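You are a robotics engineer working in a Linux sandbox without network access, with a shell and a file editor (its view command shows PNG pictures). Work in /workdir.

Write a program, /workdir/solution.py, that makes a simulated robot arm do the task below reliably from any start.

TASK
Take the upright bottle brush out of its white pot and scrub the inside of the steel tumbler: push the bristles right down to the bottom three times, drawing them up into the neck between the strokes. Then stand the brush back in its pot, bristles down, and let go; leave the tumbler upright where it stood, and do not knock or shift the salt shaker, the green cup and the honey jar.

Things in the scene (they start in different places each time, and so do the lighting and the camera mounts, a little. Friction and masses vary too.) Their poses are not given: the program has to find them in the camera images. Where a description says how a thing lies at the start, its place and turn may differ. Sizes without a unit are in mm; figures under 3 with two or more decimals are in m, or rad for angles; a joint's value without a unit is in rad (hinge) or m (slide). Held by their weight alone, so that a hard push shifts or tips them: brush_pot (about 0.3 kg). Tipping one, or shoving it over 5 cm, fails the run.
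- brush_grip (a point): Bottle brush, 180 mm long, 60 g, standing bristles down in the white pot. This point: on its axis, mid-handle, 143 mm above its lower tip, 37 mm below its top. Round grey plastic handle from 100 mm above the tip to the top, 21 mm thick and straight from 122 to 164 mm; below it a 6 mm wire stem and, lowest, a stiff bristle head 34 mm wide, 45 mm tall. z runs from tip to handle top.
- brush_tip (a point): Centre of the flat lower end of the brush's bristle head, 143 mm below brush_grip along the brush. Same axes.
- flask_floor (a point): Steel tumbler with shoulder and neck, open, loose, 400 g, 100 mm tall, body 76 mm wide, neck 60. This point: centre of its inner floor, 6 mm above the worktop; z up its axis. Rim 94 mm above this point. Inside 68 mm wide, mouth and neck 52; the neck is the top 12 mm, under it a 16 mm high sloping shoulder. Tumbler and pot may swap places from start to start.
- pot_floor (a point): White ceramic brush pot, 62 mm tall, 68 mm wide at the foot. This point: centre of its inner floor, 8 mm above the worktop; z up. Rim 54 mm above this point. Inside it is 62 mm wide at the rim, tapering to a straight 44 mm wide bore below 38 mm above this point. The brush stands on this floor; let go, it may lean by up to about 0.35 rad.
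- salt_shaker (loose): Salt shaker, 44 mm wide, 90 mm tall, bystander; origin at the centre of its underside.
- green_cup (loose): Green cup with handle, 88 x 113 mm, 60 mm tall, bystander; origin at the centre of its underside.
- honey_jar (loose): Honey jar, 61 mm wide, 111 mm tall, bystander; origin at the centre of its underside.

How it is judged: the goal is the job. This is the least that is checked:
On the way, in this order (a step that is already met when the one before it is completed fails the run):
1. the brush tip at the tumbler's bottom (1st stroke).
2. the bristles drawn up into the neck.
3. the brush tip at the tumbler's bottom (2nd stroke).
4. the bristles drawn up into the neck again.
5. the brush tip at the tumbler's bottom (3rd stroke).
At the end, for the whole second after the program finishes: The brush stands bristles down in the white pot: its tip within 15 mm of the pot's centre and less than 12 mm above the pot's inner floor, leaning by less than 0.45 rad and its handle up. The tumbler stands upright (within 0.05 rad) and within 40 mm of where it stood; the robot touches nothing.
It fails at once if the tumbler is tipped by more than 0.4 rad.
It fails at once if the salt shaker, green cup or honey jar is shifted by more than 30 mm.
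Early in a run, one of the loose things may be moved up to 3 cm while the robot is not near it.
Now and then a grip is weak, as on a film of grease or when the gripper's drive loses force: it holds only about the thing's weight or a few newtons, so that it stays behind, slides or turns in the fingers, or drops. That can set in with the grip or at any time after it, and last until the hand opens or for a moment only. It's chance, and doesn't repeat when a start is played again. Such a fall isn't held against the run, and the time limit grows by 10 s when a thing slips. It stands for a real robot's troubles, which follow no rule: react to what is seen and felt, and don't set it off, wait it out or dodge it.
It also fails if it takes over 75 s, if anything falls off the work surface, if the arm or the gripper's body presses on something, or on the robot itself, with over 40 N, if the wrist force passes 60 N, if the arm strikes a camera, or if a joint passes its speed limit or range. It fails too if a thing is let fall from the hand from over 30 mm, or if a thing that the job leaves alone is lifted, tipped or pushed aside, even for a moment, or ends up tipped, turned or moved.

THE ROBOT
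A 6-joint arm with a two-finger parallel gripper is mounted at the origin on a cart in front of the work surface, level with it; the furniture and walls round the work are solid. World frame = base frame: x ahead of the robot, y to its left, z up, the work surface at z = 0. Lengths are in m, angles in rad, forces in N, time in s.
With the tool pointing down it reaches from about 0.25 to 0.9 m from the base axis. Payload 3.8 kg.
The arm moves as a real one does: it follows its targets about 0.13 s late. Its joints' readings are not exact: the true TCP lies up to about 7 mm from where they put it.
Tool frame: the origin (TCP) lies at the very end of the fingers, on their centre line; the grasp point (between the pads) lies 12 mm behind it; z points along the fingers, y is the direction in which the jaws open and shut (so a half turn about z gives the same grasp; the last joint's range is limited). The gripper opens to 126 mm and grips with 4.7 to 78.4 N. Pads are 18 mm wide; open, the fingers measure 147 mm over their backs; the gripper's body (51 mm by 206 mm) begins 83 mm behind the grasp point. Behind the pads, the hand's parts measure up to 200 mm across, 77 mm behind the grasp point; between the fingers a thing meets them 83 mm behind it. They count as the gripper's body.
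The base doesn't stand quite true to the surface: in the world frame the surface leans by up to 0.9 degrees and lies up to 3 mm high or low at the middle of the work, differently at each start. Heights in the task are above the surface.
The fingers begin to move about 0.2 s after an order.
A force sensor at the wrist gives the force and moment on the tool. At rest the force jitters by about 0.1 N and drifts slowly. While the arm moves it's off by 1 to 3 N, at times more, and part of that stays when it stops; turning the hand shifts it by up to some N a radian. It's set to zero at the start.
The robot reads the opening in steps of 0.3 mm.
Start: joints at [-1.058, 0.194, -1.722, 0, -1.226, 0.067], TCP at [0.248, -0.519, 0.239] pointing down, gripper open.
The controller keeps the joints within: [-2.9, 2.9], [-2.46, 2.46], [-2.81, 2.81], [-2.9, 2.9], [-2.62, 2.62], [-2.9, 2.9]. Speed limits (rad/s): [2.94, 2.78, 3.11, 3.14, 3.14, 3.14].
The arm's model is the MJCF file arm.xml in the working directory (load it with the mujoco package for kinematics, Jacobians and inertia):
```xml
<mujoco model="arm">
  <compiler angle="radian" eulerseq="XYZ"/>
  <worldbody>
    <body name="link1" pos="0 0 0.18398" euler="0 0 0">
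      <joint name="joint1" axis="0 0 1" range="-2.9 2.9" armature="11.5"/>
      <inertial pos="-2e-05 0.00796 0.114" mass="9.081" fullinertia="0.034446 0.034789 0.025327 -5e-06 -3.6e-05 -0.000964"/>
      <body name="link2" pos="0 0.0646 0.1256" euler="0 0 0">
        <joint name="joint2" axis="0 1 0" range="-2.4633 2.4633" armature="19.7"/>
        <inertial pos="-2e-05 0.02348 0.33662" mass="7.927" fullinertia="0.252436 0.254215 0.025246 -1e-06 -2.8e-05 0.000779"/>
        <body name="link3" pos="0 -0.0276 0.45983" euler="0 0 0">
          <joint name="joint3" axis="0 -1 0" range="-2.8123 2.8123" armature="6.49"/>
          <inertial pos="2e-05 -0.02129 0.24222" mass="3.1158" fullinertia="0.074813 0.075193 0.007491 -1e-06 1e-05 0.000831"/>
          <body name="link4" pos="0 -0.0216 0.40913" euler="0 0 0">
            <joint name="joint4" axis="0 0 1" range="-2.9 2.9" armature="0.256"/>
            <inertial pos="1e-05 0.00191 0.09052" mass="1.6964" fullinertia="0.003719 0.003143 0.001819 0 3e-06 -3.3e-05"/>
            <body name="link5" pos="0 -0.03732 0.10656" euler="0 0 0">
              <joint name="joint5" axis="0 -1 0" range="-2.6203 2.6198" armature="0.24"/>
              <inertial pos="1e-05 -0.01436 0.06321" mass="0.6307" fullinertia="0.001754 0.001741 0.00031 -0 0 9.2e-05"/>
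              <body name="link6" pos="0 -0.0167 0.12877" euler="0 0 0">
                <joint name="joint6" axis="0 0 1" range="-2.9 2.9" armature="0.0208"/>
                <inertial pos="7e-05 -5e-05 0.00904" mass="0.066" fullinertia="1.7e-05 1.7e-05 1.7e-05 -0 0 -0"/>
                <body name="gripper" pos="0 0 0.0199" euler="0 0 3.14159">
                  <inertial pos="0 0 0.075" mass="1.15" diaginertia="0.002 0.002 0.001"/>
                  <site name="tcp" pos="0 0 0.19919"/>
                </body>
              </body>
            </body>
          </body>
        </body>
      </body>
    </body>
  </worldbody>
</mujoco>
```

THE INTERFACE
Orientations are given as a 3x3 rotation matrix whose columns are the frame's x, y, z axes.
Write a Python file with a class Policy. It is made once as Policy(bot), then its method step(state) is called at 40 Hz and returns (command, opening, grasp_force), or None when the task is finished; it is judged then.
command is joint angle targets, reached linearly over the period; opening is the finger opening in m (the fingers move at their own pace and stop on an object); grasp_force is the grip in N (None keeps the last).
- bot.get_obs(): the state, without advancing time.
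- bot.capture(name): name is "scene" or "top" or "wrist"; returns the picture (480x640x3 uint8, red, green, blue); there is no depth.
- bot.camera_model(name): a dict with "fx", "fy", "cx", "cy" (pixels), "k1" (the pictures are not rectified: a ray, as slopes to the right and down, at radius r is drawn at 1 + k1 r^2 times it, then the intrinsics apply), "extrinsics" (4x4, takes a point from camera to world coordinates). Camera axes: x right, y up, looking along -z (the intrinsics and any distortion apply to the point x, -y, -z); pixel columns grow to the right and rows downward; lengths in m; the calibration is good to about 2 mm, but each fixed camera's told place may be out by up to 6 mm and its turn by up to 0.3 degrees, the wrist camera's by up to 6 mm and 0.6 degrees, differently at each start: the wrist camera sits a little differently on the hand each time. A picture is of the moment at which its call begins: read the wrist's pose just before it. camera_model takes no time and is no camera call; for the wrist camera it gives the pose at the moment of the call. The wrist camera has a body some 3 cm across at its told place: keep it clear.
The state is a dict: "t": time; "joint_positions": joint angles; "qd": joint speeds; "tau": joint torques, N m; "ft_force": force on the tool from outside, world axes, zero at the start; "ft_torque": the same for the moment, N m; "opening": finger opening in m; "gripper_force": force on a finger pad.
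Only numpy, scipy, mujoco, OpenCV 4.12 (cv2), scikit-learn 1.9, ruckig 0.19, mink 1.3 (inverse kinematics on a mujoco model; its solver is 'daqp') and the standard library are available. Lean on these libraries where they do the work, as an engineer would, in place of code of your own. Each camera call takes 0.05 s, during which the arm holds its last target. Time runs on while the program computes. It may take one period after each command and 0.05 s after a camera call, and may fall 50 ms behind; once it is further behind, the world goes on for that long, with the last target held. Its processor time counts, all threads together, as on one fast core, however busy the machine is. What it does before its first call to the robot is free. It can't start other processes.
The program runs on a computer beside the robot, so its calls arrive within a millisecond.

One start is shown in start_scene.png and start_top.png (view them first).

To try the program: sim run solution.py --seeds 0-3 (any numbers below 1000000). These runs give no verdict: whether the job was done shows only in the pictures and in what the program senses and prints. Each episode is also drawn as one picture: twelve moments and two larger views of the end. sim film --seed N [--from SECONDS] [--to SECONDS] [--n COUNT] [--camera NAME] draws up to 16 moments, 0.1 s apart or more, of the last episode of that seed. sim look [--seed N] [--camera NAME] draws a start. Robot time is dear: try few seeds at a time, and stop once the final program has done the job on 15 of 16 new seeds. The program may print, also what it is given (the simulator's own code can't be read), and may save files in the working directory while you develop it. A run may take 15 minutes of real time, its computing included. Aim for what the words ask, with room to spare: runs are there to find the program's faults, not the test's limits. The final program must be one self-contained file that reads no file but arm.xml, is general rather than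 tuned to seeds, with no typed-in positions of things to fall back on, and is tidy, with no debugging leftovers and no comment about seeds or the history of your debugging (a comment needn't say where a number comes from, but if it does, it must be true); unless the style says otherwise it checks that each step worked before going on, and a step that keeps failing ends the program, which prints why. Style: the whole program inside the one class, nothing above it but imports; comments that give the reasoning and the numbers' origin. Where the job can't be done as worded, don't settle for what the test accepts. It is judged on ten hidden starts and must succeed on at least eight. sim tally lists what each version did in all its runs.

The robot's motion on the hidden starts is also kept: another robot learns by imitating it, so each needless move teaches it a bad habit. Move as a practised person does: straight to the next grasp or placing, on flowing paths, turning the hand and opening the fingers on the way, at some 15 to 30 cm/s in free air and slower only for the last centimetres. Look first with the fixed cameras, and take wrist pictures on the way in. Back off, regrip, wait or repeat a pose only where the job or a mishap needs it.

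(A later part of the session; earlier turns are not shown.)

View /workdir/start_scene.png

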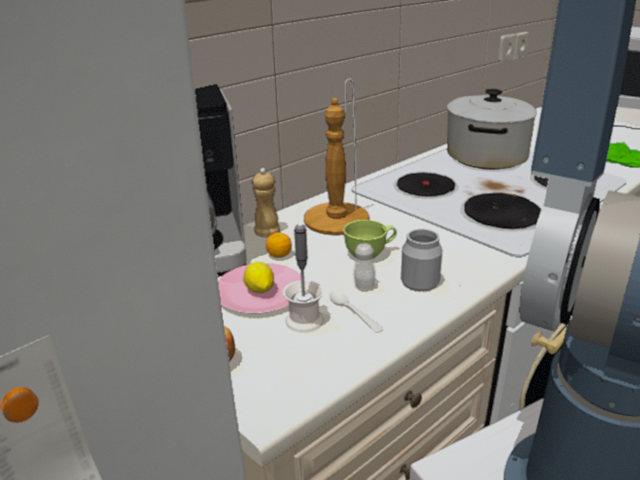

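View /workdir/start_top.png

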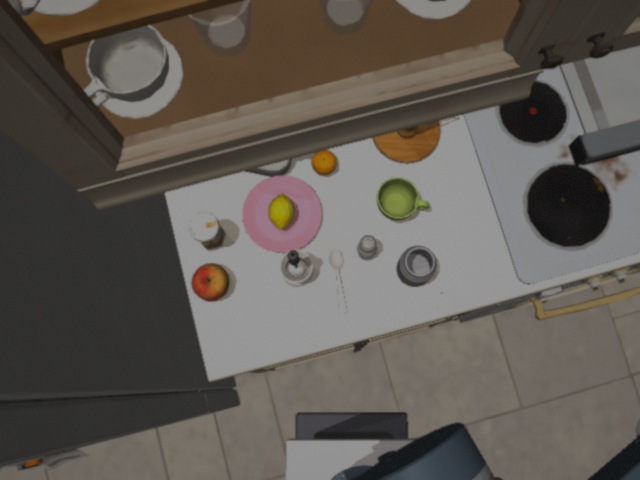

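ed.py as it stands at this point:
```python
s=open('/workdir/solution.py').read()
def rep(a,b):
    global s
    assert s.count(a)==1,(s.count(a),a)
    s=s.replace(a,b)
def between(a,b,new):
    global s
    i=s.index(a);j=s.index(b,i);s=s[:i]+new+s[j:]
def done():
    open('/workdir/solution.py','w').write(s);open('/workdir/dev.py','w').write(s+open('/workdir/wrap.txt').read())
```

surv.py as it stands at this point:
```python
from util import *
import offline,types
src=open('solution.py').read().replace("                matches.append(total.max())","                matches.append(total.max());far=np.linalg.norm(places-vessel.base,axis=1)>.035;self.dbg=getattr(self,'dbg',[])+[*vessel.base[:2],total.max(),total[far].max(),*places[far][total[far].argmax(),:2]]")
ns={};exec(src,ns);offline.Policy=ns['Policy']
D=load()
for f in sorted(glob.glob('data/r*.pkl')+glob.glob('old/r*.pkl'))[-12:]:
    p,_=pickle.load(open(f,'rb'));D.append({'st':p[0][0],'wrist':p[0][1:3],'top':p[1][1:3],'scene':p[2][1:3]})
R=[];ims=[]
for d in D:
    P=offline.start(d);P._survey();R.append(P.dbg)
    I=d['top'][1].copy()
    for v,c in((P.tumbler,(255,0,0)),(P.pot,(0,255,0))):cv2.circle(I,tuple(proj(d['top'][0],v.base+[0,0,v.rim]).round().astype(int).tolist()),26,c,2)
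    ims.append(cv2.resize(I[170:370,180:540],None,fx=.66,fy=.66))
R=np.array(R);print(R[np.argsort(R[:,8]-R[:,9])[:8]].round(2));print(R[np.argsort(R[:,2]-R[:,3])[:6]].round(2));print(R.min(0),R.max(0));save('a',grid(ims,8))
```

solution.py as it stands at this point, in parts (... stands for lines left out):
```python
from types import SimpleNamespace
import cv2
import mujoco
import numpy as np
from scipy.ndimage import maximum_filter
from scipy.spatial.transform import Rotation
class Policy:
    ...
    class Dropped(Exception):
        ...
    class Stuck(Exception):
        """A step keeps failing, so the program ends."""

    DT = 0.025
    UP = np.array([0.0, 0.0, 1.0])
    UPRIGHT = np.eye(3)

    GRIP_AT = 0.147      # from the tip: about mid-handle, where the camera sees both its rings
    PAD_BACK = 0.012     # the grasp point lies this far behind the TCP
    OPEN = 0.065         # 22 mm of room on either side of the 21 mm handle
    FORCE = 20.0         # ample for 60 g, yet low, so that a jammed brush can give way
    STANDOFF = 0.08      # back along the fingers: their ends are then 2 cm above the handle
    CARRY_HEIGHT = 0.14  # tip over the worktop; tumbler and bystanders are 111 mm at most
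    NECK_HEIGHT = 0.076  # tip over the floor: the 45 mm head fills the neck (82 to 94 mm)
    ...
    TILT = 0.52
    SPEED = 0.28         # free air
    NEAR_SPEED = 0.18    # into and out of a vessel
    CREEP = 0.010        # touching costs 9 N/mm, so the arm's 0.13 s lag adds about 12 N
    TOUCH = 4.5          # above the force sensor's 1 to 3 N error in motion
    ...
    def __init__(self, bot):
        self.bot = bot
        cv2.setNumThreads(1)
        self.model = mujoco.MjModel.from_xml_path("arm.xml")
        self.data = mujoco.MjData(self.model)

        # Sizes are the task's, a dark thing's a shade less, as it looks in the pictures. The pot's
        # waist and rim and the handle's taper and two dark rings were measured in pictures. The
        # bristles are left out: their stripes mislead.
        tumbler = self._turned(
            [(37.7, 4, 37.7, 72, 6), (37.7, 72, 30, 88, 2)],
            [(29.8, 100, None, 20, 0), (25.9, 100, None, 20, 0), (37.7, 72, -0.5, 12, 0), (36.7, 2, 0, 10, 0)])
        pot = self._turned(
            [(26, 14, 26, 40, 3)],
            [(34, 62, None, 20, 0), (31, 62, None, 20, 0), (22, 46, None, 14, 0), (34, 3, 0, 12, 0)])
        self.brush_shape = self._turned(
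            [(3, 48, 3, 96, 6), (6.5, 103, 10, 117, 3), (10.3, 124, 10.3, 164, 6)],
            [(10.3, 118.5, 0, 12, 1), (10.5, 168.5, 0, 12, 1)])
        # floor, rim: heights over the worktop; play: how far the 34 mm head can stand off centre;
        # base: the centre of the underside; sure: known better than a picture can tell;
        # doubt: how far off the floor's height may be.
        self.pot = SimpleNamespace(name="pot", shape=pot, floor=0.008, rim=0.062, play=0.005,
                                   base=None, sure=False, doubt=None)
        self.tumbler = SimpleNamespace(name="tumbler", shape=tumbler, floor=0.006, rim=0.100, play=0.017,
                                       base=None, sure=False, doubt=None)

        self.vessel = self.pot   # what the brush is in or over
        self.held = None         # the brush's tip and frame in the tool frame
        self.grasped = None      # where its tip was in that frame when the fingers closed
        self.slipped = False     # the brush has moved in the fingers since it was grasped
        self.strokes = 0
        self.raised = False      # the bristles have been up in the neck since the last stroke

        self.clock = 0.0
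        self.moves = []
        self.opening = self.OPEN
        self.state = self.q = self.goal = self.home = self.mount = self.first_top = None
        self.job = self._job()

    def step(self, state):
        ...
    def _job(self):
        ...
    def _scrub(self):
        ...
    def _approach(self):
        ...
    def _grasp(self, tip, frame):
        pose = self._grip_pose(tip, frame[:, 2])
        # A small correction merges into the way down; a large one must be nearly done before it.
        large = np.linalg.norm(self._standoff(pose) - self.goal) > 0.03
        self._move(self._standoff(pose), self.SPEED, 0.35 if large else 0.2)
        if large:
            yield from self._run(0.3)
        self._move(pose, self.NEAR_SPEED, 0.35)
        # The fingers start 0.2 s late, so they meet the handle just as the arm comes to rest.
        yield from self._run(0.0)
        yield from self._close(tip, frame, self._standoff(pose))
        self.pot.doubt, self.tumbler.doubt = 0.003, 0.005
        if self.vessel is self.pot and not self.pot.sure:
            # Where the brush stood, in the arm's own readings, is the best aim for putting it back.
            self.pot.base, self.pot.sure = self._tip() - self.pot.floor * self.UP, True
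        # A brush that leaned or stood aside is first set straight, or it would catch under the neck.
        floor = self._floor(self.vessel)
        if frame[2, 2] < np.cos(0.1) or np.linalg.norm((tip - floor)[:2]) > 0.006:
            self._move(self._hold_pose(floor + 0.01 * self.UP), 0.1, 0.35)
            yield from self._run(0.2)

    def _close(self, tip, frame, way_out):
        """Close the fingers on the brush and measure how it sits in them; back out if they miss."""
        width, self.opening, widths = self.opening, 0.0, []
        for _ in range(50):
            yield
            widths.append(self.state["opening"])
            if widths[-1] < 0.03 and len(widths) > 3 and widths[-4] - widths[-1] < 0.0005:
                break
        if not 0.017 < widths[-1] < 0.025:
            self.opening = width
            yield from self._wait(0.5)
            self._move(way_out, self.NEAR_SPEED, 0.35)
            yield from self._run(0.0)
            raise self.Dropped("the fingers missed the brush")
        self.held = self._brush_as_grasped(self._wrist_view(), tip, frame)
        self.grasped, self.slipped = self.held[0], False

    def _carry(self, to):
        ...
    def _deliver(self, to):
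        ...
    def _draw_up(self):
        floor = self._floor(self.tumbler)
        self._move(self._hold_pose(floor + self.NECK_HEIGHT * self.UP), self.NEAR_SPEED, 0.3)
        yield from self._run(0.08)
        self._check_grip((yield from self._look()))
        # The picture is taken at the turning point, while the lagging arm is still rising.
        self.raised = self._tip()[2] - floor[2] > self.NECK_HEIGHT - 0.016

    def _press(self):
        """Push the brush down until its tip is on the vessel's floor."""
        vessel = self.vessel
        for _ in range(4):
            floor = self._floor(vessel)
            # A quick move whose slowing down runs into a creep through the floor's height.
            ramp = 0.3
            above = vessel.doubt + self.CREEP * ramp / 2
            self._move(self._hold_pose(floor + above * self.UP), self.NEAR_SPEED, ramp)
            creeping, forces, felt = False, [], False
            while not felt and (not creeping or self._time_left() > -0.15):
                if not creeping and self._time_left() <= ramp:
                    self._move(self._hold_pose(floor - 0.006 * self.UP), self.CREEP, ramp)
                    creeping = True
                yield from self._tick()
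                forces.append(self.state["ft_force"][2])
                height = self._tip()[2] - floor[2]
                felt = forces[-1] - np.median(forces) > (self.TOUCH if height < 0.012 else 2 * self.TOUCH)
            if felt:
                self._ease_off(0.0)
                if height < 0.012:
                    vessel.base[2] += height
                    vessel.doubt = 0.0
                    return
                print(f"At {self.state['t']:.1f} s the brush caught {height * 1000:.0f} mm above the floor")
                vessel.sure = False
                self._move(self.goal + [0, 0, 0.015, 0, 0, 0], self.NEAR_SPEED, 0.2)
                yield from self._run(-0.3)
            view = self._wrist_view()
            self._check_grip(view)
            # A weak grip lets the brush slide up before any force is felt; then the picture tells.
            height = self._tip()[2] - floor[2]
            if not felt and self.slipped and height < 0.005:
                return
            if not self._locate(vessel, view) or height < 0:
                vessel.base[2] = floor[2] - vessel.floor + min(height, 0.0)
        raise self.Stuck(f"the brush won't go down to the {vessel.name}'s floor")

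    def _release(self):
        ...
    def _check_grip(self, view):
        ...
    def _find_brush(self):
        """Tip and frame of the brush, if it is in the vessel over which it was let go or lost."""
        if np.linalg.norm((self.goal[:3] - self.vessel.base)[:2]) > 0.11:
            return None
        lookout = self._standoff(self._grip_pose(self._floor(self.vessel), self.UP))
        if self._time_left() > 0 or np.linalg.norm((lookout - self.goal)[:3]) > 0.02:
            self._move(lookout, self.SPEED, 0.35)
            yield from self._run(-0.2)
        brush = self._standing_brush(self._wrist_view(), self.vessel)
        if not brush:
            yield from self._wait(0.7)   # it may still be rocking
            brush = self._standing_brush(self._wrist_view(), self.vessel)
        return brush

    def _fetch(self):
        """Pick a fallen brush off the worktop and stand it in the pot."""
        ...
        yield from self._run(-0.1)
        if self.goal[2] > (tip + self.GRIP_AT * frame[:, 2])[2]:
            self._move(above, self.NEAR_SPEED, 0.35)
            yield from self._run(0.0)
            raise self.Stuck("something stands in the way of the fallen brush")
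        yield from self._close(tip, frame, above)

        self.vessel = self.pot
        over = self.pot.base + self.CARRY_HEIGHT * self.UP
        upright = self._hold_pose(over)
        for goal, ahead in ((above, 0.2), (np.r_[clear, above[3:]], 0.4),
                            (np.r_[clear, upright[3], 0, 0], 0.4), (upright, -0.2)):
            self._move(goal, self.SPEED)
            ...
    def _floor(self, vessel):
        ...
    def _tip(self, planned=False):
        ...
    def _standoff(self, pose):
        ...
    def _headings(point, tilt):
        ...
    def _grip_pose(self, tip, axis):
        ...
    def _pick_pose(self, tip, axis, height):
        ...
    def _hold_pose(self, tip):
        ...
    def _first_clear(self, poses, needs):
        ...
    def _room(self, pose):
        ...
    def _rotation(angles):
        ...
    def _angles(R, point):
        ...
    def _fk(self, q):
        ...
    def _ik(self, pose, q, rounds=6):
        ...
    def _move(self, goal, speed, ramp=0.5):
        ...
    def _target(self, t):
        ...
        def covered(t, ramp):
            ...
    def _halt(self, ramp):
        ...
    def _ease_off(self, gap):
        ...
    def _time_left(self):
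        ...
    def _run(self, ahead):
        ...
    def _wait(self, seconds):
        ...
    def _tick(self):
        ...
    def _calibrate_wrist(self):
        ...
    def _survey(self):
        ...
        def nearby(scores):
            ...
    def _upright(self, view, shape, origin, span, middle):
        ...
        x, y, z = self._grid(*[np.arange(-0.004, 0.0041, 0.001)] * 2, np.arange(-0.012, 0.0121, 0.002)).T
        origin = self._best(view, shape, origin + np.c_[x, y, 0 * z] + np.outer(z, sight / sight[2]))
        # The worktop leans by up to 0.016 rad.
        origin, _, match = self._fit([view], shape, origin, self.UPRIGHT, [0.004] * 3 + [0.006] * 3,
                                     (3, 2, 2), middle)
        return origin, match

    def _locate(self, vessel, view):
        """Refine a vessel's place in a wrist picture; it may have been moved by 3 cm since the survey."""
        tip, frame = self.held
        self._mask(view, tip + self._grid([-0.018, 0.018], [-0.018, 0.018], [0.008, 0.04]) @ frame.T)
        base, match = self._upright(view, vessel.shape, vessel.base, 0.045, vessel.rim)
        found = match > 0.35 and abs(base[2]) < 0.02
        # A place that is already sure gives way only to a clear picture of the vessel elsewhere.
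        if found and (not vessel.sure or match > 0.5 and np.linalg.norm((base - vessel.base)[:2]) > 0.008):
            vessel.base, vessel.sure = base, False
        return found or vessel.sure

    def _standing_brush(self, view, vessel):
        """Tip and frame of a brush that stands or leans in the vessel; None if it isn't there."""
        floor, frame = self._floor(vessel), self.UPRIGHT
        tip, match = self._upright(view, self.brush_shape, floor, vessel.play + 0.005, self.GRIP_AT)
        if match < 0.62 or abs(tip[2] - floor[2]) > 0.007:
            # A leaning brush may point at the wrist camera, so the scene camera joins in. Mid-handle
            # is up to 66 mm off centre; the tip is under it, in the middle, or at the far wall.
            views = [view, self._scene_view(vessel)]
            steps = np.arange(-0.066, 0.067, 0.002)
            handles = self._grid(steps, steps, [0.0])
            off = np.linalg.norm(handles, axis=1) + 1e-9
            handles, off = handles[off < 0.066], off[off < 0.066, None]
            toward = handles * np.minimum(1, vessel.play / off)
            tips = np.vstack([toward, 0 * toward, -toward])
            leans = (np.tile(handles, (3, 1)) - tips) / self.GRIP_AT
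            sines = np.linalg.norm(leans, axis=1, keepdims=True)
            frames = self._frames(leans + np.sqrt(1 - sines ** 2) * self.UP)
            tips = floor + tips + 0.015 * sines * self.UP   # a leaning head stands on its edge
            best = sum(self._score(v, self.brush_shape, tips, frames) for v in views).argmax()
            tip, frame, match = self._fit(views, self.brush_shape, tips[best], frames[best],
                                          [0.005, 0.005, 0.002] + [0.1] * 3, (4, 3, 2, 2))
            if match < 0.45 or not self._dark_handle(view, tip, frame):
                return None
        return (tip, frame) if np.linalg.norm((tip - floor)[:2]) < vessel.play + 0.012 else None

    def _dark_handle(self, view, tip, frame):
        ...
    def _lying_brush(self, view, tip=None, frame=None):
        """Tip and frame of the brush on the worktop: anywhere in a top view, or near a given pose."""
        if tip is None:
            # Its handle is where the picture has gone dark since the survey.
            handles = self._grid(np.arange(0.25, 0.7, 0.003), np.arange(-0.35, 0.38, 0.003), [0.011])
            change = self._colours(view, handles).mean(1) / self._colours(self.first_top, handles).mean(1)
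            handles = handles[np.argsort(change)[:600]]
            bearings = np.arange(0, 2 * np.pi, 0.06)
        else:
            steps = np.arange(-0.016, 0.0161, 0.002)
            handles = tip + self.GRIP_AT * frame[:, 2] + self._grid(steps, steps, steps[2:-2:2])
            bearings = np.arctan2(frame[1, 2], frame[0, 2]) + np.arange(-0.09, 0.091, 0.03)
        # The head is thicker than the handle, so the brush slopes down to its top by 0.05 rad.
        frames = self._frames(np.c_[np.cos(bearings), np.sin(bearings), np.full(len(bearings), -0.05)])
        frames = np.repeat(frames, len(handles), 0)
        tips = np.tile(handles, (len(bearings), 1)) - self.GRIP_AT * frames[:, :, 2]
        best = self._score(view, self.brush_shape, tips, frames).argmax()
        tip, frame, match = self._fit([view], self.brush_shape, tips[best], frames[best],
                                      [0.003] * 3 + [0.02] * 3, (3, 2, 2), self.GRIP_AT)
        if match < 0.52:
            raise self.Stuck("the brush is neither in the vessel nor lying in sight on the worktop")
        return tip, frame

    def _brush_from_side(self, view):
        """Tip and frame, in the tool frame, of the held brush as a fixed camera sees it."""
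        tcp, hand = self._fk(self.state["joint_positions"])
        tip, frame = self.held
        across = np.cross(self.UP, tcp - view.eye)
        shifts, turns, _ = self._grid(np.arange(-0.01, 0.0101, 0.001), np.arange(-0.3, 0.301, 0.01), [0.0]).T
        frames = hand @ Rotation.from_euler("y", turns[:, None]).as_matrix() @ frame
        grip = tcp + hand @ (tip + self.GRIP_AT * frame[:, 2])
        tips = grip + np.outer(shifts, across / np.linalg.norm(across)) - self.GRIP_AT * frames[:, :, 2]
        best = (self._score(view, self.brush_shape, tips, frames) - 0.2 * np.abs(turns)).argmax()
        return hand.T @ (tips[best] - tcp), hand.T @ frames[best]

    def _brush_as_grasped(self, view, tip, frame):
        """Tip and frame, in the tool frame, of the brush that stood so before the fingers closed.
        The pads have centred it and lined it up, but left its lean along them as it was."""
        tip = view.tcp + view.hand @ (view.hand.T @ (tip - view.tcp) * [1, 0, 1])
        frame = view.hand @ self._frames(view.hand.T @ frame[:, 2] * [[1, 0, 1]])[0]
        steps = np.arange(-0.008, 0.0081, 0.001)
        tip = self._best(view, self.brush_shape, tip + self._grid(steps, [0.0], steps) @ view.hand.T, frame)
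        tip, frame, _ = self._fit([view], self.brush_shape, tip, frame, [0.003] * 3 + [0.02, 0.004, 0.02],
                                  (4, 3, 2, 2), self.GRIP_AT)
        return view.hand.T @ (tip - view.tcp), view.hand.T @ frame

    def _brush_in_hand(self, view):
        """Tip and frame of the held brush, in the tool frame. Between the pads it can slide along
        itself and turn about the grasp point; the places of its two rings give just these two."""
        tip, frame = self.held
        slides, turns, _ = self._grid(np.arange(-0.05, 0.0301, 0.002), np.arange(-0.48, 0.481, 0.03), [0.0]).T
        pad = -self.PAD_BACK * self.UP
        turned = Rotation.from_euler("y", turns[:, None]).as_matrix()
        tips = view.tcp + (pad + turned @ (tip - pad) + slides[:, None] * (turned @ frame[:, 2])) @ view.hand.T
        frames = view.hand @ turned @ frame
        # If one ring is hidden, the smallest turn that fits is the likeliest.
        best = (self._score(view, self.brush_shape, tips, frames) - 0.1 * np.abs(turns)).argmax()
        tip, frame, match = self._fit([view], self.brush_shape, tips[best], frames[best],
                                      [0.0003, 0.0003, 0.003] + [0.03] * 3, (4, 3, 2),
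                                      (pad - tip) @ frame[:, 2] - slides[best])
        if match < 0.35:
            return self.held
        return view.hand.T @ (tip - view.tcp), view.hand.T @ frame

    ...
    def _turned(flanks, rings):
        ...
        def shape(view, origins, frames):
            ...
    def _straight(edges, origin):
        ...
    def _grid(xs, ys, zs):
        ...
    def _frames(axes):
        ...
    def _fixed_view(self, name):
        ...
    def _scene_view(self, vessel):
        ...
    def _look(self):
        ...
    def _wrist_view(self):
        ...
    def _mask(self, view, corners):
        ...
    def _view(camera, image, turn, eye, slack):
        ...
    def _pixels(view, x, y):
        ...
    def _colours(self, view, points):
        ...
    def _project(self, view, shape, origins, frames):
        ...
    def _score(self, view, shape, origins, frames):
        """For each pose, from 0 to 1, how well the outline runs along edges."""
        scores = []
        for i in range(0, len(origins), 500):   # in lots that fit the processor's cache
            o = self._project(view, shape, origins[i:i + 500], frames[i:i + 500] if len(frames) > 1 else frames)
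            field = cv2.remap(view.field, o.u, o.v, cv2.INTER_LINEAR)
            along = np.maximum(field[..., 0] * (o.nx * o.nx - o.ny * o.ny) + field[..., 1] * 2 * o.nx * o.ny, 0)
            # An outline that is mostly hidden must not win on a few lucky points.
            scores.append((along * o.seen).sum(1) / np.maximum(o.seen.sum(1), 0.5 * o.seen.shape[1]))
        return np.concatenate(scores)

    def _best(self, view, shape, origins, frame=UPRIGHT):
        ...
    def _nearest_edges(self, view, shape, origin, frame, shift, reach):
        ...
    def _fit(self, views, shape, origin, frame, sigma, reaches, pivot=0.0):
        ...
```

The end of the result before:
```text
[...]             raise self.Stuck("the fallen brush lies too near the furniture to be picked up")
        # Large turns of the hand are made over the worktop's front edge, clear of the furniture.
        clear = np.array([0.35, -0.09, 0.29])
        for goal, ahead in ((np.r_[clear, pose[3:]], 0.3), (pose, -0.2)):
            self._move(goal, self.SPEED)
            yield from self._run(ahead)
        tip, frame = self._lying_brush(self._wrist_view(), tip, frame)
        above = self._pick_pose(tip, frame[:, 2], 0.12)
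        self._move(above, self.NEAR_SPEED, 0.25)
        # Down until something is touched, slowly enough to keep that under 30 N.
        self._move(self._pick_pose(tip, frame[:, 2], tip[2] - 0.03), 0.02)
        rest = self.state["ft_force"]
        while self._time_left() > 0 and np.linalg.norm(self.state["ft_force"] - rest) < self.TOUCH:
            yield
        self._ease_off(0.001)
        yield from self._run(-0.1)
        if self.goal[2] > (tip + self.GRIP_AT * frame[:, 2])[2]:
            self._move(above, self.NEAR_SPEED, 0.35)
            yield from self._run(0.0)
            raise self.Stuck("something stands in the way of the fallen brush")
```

```bash
cd /workdir; python - <<'E'
from ed import *
rep("GRIP_AT = 0.147 ","GRIP_AT = 0.151 ")
rep('''            # An outline that is mostly hidden must not win on a few lucky points.
            scores.append((along * o.seen).sum(1) / np.maximum(o.seen.sum(1), 0.5 * o.seen.shape[1]))''','''            scores.append((along * o.seen).mean(1))''')
between("        # floor, rim:","        self.vessel = self.pot ",'''        # floor, rim: heights over the worktop; play: how far the 34 mm head can stand off centre;
        # base: the centre of the underside; known: placed from close by; felt: how much higher the
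        # floor was touched, with the present grip, than seen; doubt: how far off that may still be.
        self.pot = SimpleNamespace(name="pot", shape=pot, floor=0.008, rim=0.062, play=0.005,
                                   base=None, known=False, felt=0.0, doubt=0.0)
        self.tumbler = SimpleNamespace(name="tumbler", shape=tumbler, floor=0.006, rim=0.100, play=0.017,
                                       base=None, known=False, felt=0.0, doubt=0.0)

''')
between("        self.pot.doubt, self.tumbler.doubt = 0.003","    def _close",'''        self.pot.doubt, self.tumbler.doubt = 0.003, 0.005
        leaning = frame[2, 2] < np.cos(0.1)
        if self.vessel is self.pot and not self.pot.known and not leaning:
            # Where the brush stood, in the arm's own readings, is the best aim for putting it back.
            self.pot.base, self.pot.known = self._tip() - self.pot.floor * self.UP, True
        # A brush that leaned or stood aside is first set straight, or it would catch under the neck.
        floor = self._floor(self.vessel)
        if leaning or np.linalg.norm((tip - floor)[:2]) > 0.008:
            self._move(self._hold_pose(floor + 0.01 * self.UP), 0.1, 0.35)
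            yield from self._run(-0.1 if leaning else 0.2)
        if leaning:
            # Only now that it is free of the wall does it lie flat between the pads.
            view = self._wrist_view()
            self.held = self._brush_as_grasped(view, view.tcp + view.hand @ self.held[0], view.hand @ self.held[1])
            self.grasped, self.pot.doubt, self.tumbler.doubt = self.held[0], 0.009, 0.009

''')
rep('''        self.grasped, self.slipped = self.held[0], False
''','''        self.grasped, self.slipped = self.held[0], False
        self.pot.felt = self.tumbler.felt = 0.0
''')
rep("        floor = self._floor(self.tumbler)\n        self._move(self._hold_pose(floor + self.NECK","        floor = self._floor(self.tumbler) + self.tumbler.felt * self.UP\n        self._move(self._hold_pose(floor + self.NECK")
rep("            floor = self._floor(vessel)\n            # A quick","            floor = self._floor(vessel) + vessel.felt * self.UP\n            # A quick")
rep('''                    vessel.base[2] += height
                    vessel.doubt = 0.0
''','''                    vessel.felt, vessel.doubt = vessel.felt + height, 0.0
''')
rep("                vessel.sure = False\n","")
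rep('''            if not self._locate(vessel, view) or height < 0:
                vessel.base[2] = floor[2] - vessel.floor + min(height, 0.0)
''','''            if felt:
                self._locate(vessel, view, 0.0)
            else:
                vessel.felt += min(height, 0.0)
''')
between("    def _locate(","    def _standing_brush",'''    def _locate(self, vessel, view, tolerance=0.005):
        """Refine a vessel's place in a wrist picture; it may have been moved by 3 cm since the survey.
        A known place gives way only to a clear picture that puts it more than the tolerance away."""
        if self.held is not None:
            tip, frame = self.held
            self._mask(view, tip + self._grid([-0.018, 0.018], [-0.018, 0.018], [0.008, 0.04]) @ frame.T)
        base, match = self._upright(view, vessel.shape, vessel.base, 0.045, vessel.rim)
        if abs(base[2]) < 0.02 and match > (0.48 if vessel.known else 0.35):
            if not vessel.known or np.linalg.norm((base - vessel.base)[:2]) > tolerance:
                vessel.base, vessel.known = base, True
        return vessel.known

''')
rep('''        brush = self._standing_brush(self._wrist_view(), self.vessel)
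        if not brush:
            yield from self._wait(0.7)   # it may still be rocking
            brush = self._standing_brush(self._wrist_view(), self.vessel)
        return brush
''','''        for _ in range(2):
            view = self._wrist_view()
            self._locate(self.vessel, view)
            brush = self._standing_brush(view, self.vessel)
            if brush:
                return brush
            yield from self._wait(0.7)   # it may still be rocking
        return None
''')
rep("is up to 66 mm off centre; the tip is under it, in the middle, or at the far wall.","is up to 66 mm off centre; the tip is under it, or between the middle and the far wall.")
rep('''            toward = handles * np.minimum(1, vessel.play / off)
            tips = np.vstack([toward, 0 * toward, -toward])
            leans = (np.tile(handles, (3, 1)) - tips) / self.GRIP_AT
''','''            tips = np.vstack([handles * np.minimum(1, vessel.play / off)]
                             + [-back * handles / off for back in (0.0, 0.006, 0.012, 0.018)])
            leans = (np.tile(handles, (5, 1)) - tips) / self.GRIP_AT
''')
rep("[0.005, 0.005, 0.002] + [0.1] * 3, (4, 3, 2, 2))","[0.005, 0.005, 0.003] + [0.1] * 3, (6, 4, 3, 2, 2))")
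between("        steps = np.arange(-0.008, 0.0081, 0.001)\n        tip = self._best(view, self.brush_shape, tip +","        return view.hand.T @ (tip - view.tcp), view.hand.T @ frame\n\n    def _brush_in_hand",'''        # The vessel's wall may still hold it a little askew.
        steps = np.arange(-0.009, 0.0091, 0.0015)
        x, z, skews = self._grid(steps, steps, np.arange(-0.12, 0.121, 0.03)).T
        frames = frame @ Rotation.from_euler("x", skews[:, None]).as_matrix()
        tips = tip + np.c_[x, 0 * x, z] @ view.hand.T + self.GRIP_AT * (frame[:, 2] - frames[:, :, 2])
        best = self._score(view, self.brush_shape, tips, frames).argmax()
        tip, frame, _ = self._fit([view], self.brush_shape, tips[best], frames[best],
                                  [0.003] * 3 + [0.02, 0.004, 0.02], (5, 4, 3, 2, 2), self.GRIP_AT)
''')
between("        tip, frame, match = self._fit([view], self.brush_shape, tips[best], frames[best],\n                                      [0.0003","        if match < 0.35:",'''        # The pose it had is tried as well, and is kept unless the new one fits clearly better.
        old, new = (self._fit([view], self.brush_shape, tips[i], frames[i], [0.0003, 0.0003, 0.003] + [0.03] * 3,
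                              (4, 3, 2), (pad - tip) @ frame[:, 2] - slides[i])
                    for i in (np.hypot(slides, turns).argmin(), best))
        tip, frame, match = new if new[2] > old[2] + 0.05 else old
''')
between("        if tip is None:\n            # Its handle","    def _brush_from_side",'''        anywhere = tip is None
        if anywhere:
            # Its handle is where the picture has gone dark since the survey.
            handles = self._grid(np.arange(0.25, 0.7, 0.003), np.arange(-0.35, 0.38, 0.003), [0.011])
            handles = handles[np.argsort(self._change(view, handles))[:600]]
            bearings = np.arange(0, 2 * np.pi, 0.06)
        else:
            steps = np.arange(-0.016, 0.0161, 0.002)
            handles = tip + self.GRIP_AT * frame[:, 2] + self._grid(steps, steps, steps[2:-2:2])
            bearings = np.arctan2(frame[1, 2], frame[0, 2]) + np.arange(-0.09, 0.091, 0.03)
        # The head is thicker than the handle, so the brush slopes down to its top by 0.05 rad.
        frames = self._frames(np.c_[np.cos(bearings), np.sin(bearings), np.full(len(bearings), -0.05)])
        frames = np.repeat(frames, len(handles), 0)
        tips = np.tile(handles, (len(bearings), 1)) - self.GRIP_AT * frames[:, :, 2]
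        scores = self._score(view, self.brush_shape, tips, frames)
        if anywhere:
            # The handle looks much alike from either end; the head lies where the picture has changed too.
            for along in (0.012, 0.024, 0.036):
                scores += np.minimum(np.abs(self._change(view, tips + along * frames[:, :, 2])), 0.07)
        best = scores.argmax()
        tip, frame, match = self._fit([view], self.brush_shape, tips[best], frames[best],
                                      [0.003] * 3 + [0.02] * 3, (3, 2, 2), self.GRIP_AT)
        if match < 0.42:
            raise self.Stuck("the brush is neither in the vessel nor lying in sight on the worktop")
        return tip, frame

    def _change(self, top, points):
        """By what share a top view is lighter at these points than at the survey, exposure aside."""
        ratio = self._colours(top, points).mean(1) / self._colours(self.first_top, points).mean(1)
        return ratio / np.median(ratio) - 1

''')
done()
E
python surv.py | tail -9; cat > inj2.txt <<'E'

_D=Policy
class Policy(_D):
    once=False
    def _draw_up(s):
        if s.once or s.strokes!=1: yield from _D._draw_up(s); return
        s.once=True; k=int(abs(s.tumbler.base[1])*1e4)%5 if MODE<0 else MODE; print(' INJECT',k)
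        if k==4:
            yield from _D._draw_up(s); s.opening=.03; yield from s._wait(.2); s.opening=0; yield from s._wait(1); return
        g=s._hold_pose(s._floor(s.tumbler)+[0,0,.009]); g2=g.copy(); g2[4:]+=[(.24,0),(-.24,0),(0,.24),(0,-.24)][k]
        g2[:3]+=(s._rotation(g[3:])-s._rotation(g2[3:]))@(s.held[0]+.03*s.held[1][:,2]); s._move(g2,.1,.4); yield from s._run(-.1)
        s.opening=.09; s.held=None; yield from s._wait(.6); s._move(s._standoff(s.goal),.15,.3); yield from s._run(0); raise s.Dropped('injected')
E
mv data/r*.pkl old; for k in 0 2 3 4; do (cat dev.py; echo "MODE=$k"; cat inj2.txt) > devi.py; sim run devi.py --seeds $((24+k)) | grep -v 'drawn\|1 run'; done
```

```text
 [ 0.51 -0.16  1.01  0.53  0.47  0.21  0.47  0.22  1.26  0.74  0.51  0.06]
 [ 0.52 -0.1   1.09  0.56  0.48  0.07  0.48  0.06  1.31  0.78  0.63 -0.07]]
[[ 0.48  0.14  0.71  0.43  0.54 -0.05  0.47 -0.16  1.17  0.86  0.64 -0.02]
 [ 0.52 -0.14  0.79  0.51  0.46  0.2   0.46  0.2   1.3   0.7   0.61 -0.02]
 [ 0.46 -0.15  0.85  0.43  0.44  0.21  0.44  0.21  1.34  0.78  0.52  0.13]
 [ 0.44  0.18  0.99  0.55  0.46  0.2   0.5  -0.12  1.45  0.74  0.66  0.15]
 [ 0.53 -0.13  0.98  0.52  0.49  0.16  0.5   0.16  1.49  0.77  0.66  0.18]
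 [ 0.53 -0.13  0.98  0.52  0.49  0.16  0.5   0.16  1.49  0.77  0.66  0.18]]
[ 0.385  -0.215   0.7077  0.3717  0.39   -0.27    0.395  -0.2     1.1659  0.6413  0.38   -0.32  ] [0.565  0.245  1.1653 0.5715 0.59   0.23   0.565  0.225  1.5622 1.1053 0.655  0.27  ]
seed 24: ran (24.55 s, 0.12 s of it while the program computed)
  peaks (forces smoothed over 0.04 s; joint_speed as a share of its limit): {'wrist_N': 24.1, 'joint_speed': 0.6}
  printed:
    /workdir/data/r739981509.pkl
     5.8 loc tumbler [445.2 198.7   1.6] [10.2 -6.3  1.6] m0.86
     INJECT 0
    At 9.6 s injected; looking for it
     10.5 loc tumbler [445.2 198.7   1.6] [0. 0. 0.] m0.78
     10.5 stand (array([-7.7,  5. ,  5.8]), array([ 27.5, -18. ])) m0.75
     20.1 loc pot [ 492.3 -153.     2.1] [0. 0. 0.] m0.61
     23.2 loc pot [ 492.3 -153.     2.1] [0. 0. 0.] m0.52
     23.2 stand (array([ 1.3, -0.3, -4. ]), array([0., 0.])) m0.85
    Done at 23.2 s: three strokes, and the brush stands in its pot
    3.9:[-0.4 -0.1  0.2]0.80 5.8:[-0.1  0.2  0.1]0.84 <tumbler 0.0> 14.4:[ 0.1 -0.1 -0.1]0.77 <tumbler 0.0> 16.5:[ 0.2  0.  -0.1]0.76 <tumbler 0.0> 18.2:[-0.  -0.1  0.1]0.77 20.1:[-0.2 -0.   0.1]0.84 <pot 0.0>
     min pad force 19.88777792081237
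seed 26: ran (25.61 s, 0.13 s of it while the program computed)
  peaks (forces smoothed over 0.04 s; joint_speed as a share of its limit): {'wrist_N': 23.17, 'joint_speed': 0.64}
  printed:
    /workdir/data/r853722923.pkl
     6.4 loc tumbler [ 514.1 -106.5    0.1] [ 9.1 -6.5  0.1] m0.73
     INJECT 2
    At 10.3 s injected; looking for it
     11.2 loc tumbler [ 514.1 -106.5    0.1] [0. 0. 0.] m0.72
     11.2 stand (array([4.5, 1.5, 5.3]), array([-31. ,  -4.3])) m0.55
     21.1 loc pot [468.4 117.9   2.5] [0. 0. 0.] m0.63
     24.3 loc pot [468.4 117.9   2.5] [0. 0. 0.] m0.75
     24.3 stand (array([ 0.3,  1. , -2.6]), array([0., 0.])) m0.77
    Done at 24.3 s: three strokes, and the brush stands in its pot
    5.1:[ 0.6 -0.  -0.2]0.81 6.4:[-0.1 -0.2  0.1]0.81 <tumbler 0.0> 15.6:[-0.4 -0.1  0.1]0.87 <tumbler 0.0> 18.3:[-1.8 -0.  -3.6]0.83 <tumbler 0.0> 19.8:[ 0.6  0.7 -0.8]0.65 21.1:[-0.   0.   0.1]0.76 <pot 0.0>
     min pad force 16.73523330129683
seed 27: ran (23.9 s, 0.12 s of it while the program computed)
  peaks (forces smoothed over 0.04 s; joint_speed as a share of its limit): {'wrist_N': 19.87, 'joint_speed': 0.61}
  printed:
    /workdir/data/r1005821422.pkl
     5.6 loc tumbler [496.  209.3   3.7] [1.  4.3 3.7] m0.75
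     INJECT 3
    At 9.5 s injected; looking for it
     10.4 loc tumbler [496.  209.3   3.7] [0. 0. 0.] m0.75
     10.4 stand (array([-3.6, -4.2,  5.9]), array([17.3, 24.1])) m0.81
     19.6 loc pot [ 462.5 -105.8    2.4] [0. 0. 0.] m0.65
     22.6 loc pot [ 462.5 -105.8    2.4] [0. 0. 0.] m0.58
     22.6 stand (array([ 1.5,  1. , -3.4]), array([0., 0.])) m0.85
    Done at 22.6 s: three strokes, and the brush stands in its pot
    3.9:[-0.2 -0.2  0.2]0.80 5.6:[ 0.5 -0.2 -0.4]0.82 <tumbler 0.0> 14.2:[ 1.6 -0.1 -0.8]0.82 <tumbler 0.0> 16.2:[0.1 0.  0. ]0.82 <tumbler 0.0> 18.0:[ 0.1 -0.1 -0. ]0.82 19.6:[-0.3  0.1  0.2]0.75 <pot 0.0>
     min pad force 19.99133974313736
seed 28: ran (21.21 s, 0.06 s of it while the program computed)
  peaks (forces smoothed over 0.04 s; joint_speed as a share of its limit): {'wrist_N': 17.76, 'joint_speed': 0.31}
  printed:
    /workdir/data/r1118179673.pkl
     6.3 loc tumbler [568.3 -44.8   3.9] [ 3.3 -9.8  3.9] m0.81
     INJECT 4
    At 9.1 s the brush slid out of the fingers; looking for it
     10.0 loc tumbler [568.3 -44.8   3.9] [0. 0. 0.] m0.79
     10.0 stand (array([ 1.9, -0.1,  1.2]), array([0., 0.])) m0.73
     17.3 loc pot [432.8 198.9   5.4] [0. 0. 0.] m0.62
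     19.9 loc pot [432.8 198.9   5.4] [0. 0. 0.] m0.63
     19.9 stand (array([ 0.6,  1.3, -2.4]), array([0., 0.])) m0.87
    Done at 19.9 s: three strokes, and the brush stands in its pot
    4.8:[ 0.2 -0.   0. ]0.84 6.3:[0.1 0.  0.1]0.79 <tumbler 0.0> 8.5:[ 0.1  0.1 -0. ]0.83 12.1:[ 0.1 -0.4 -0. ]0.85 <tumbler 0.0> 14.0:[ 0.2  0.1 -0. ]0.83 <tumbler 0.0> 15.8:[-0. -0.  0.]0.84 17.3:[ 0.1  0.1 -0.1]0.84 <pot 0.0>
     min pad force 0.0
```

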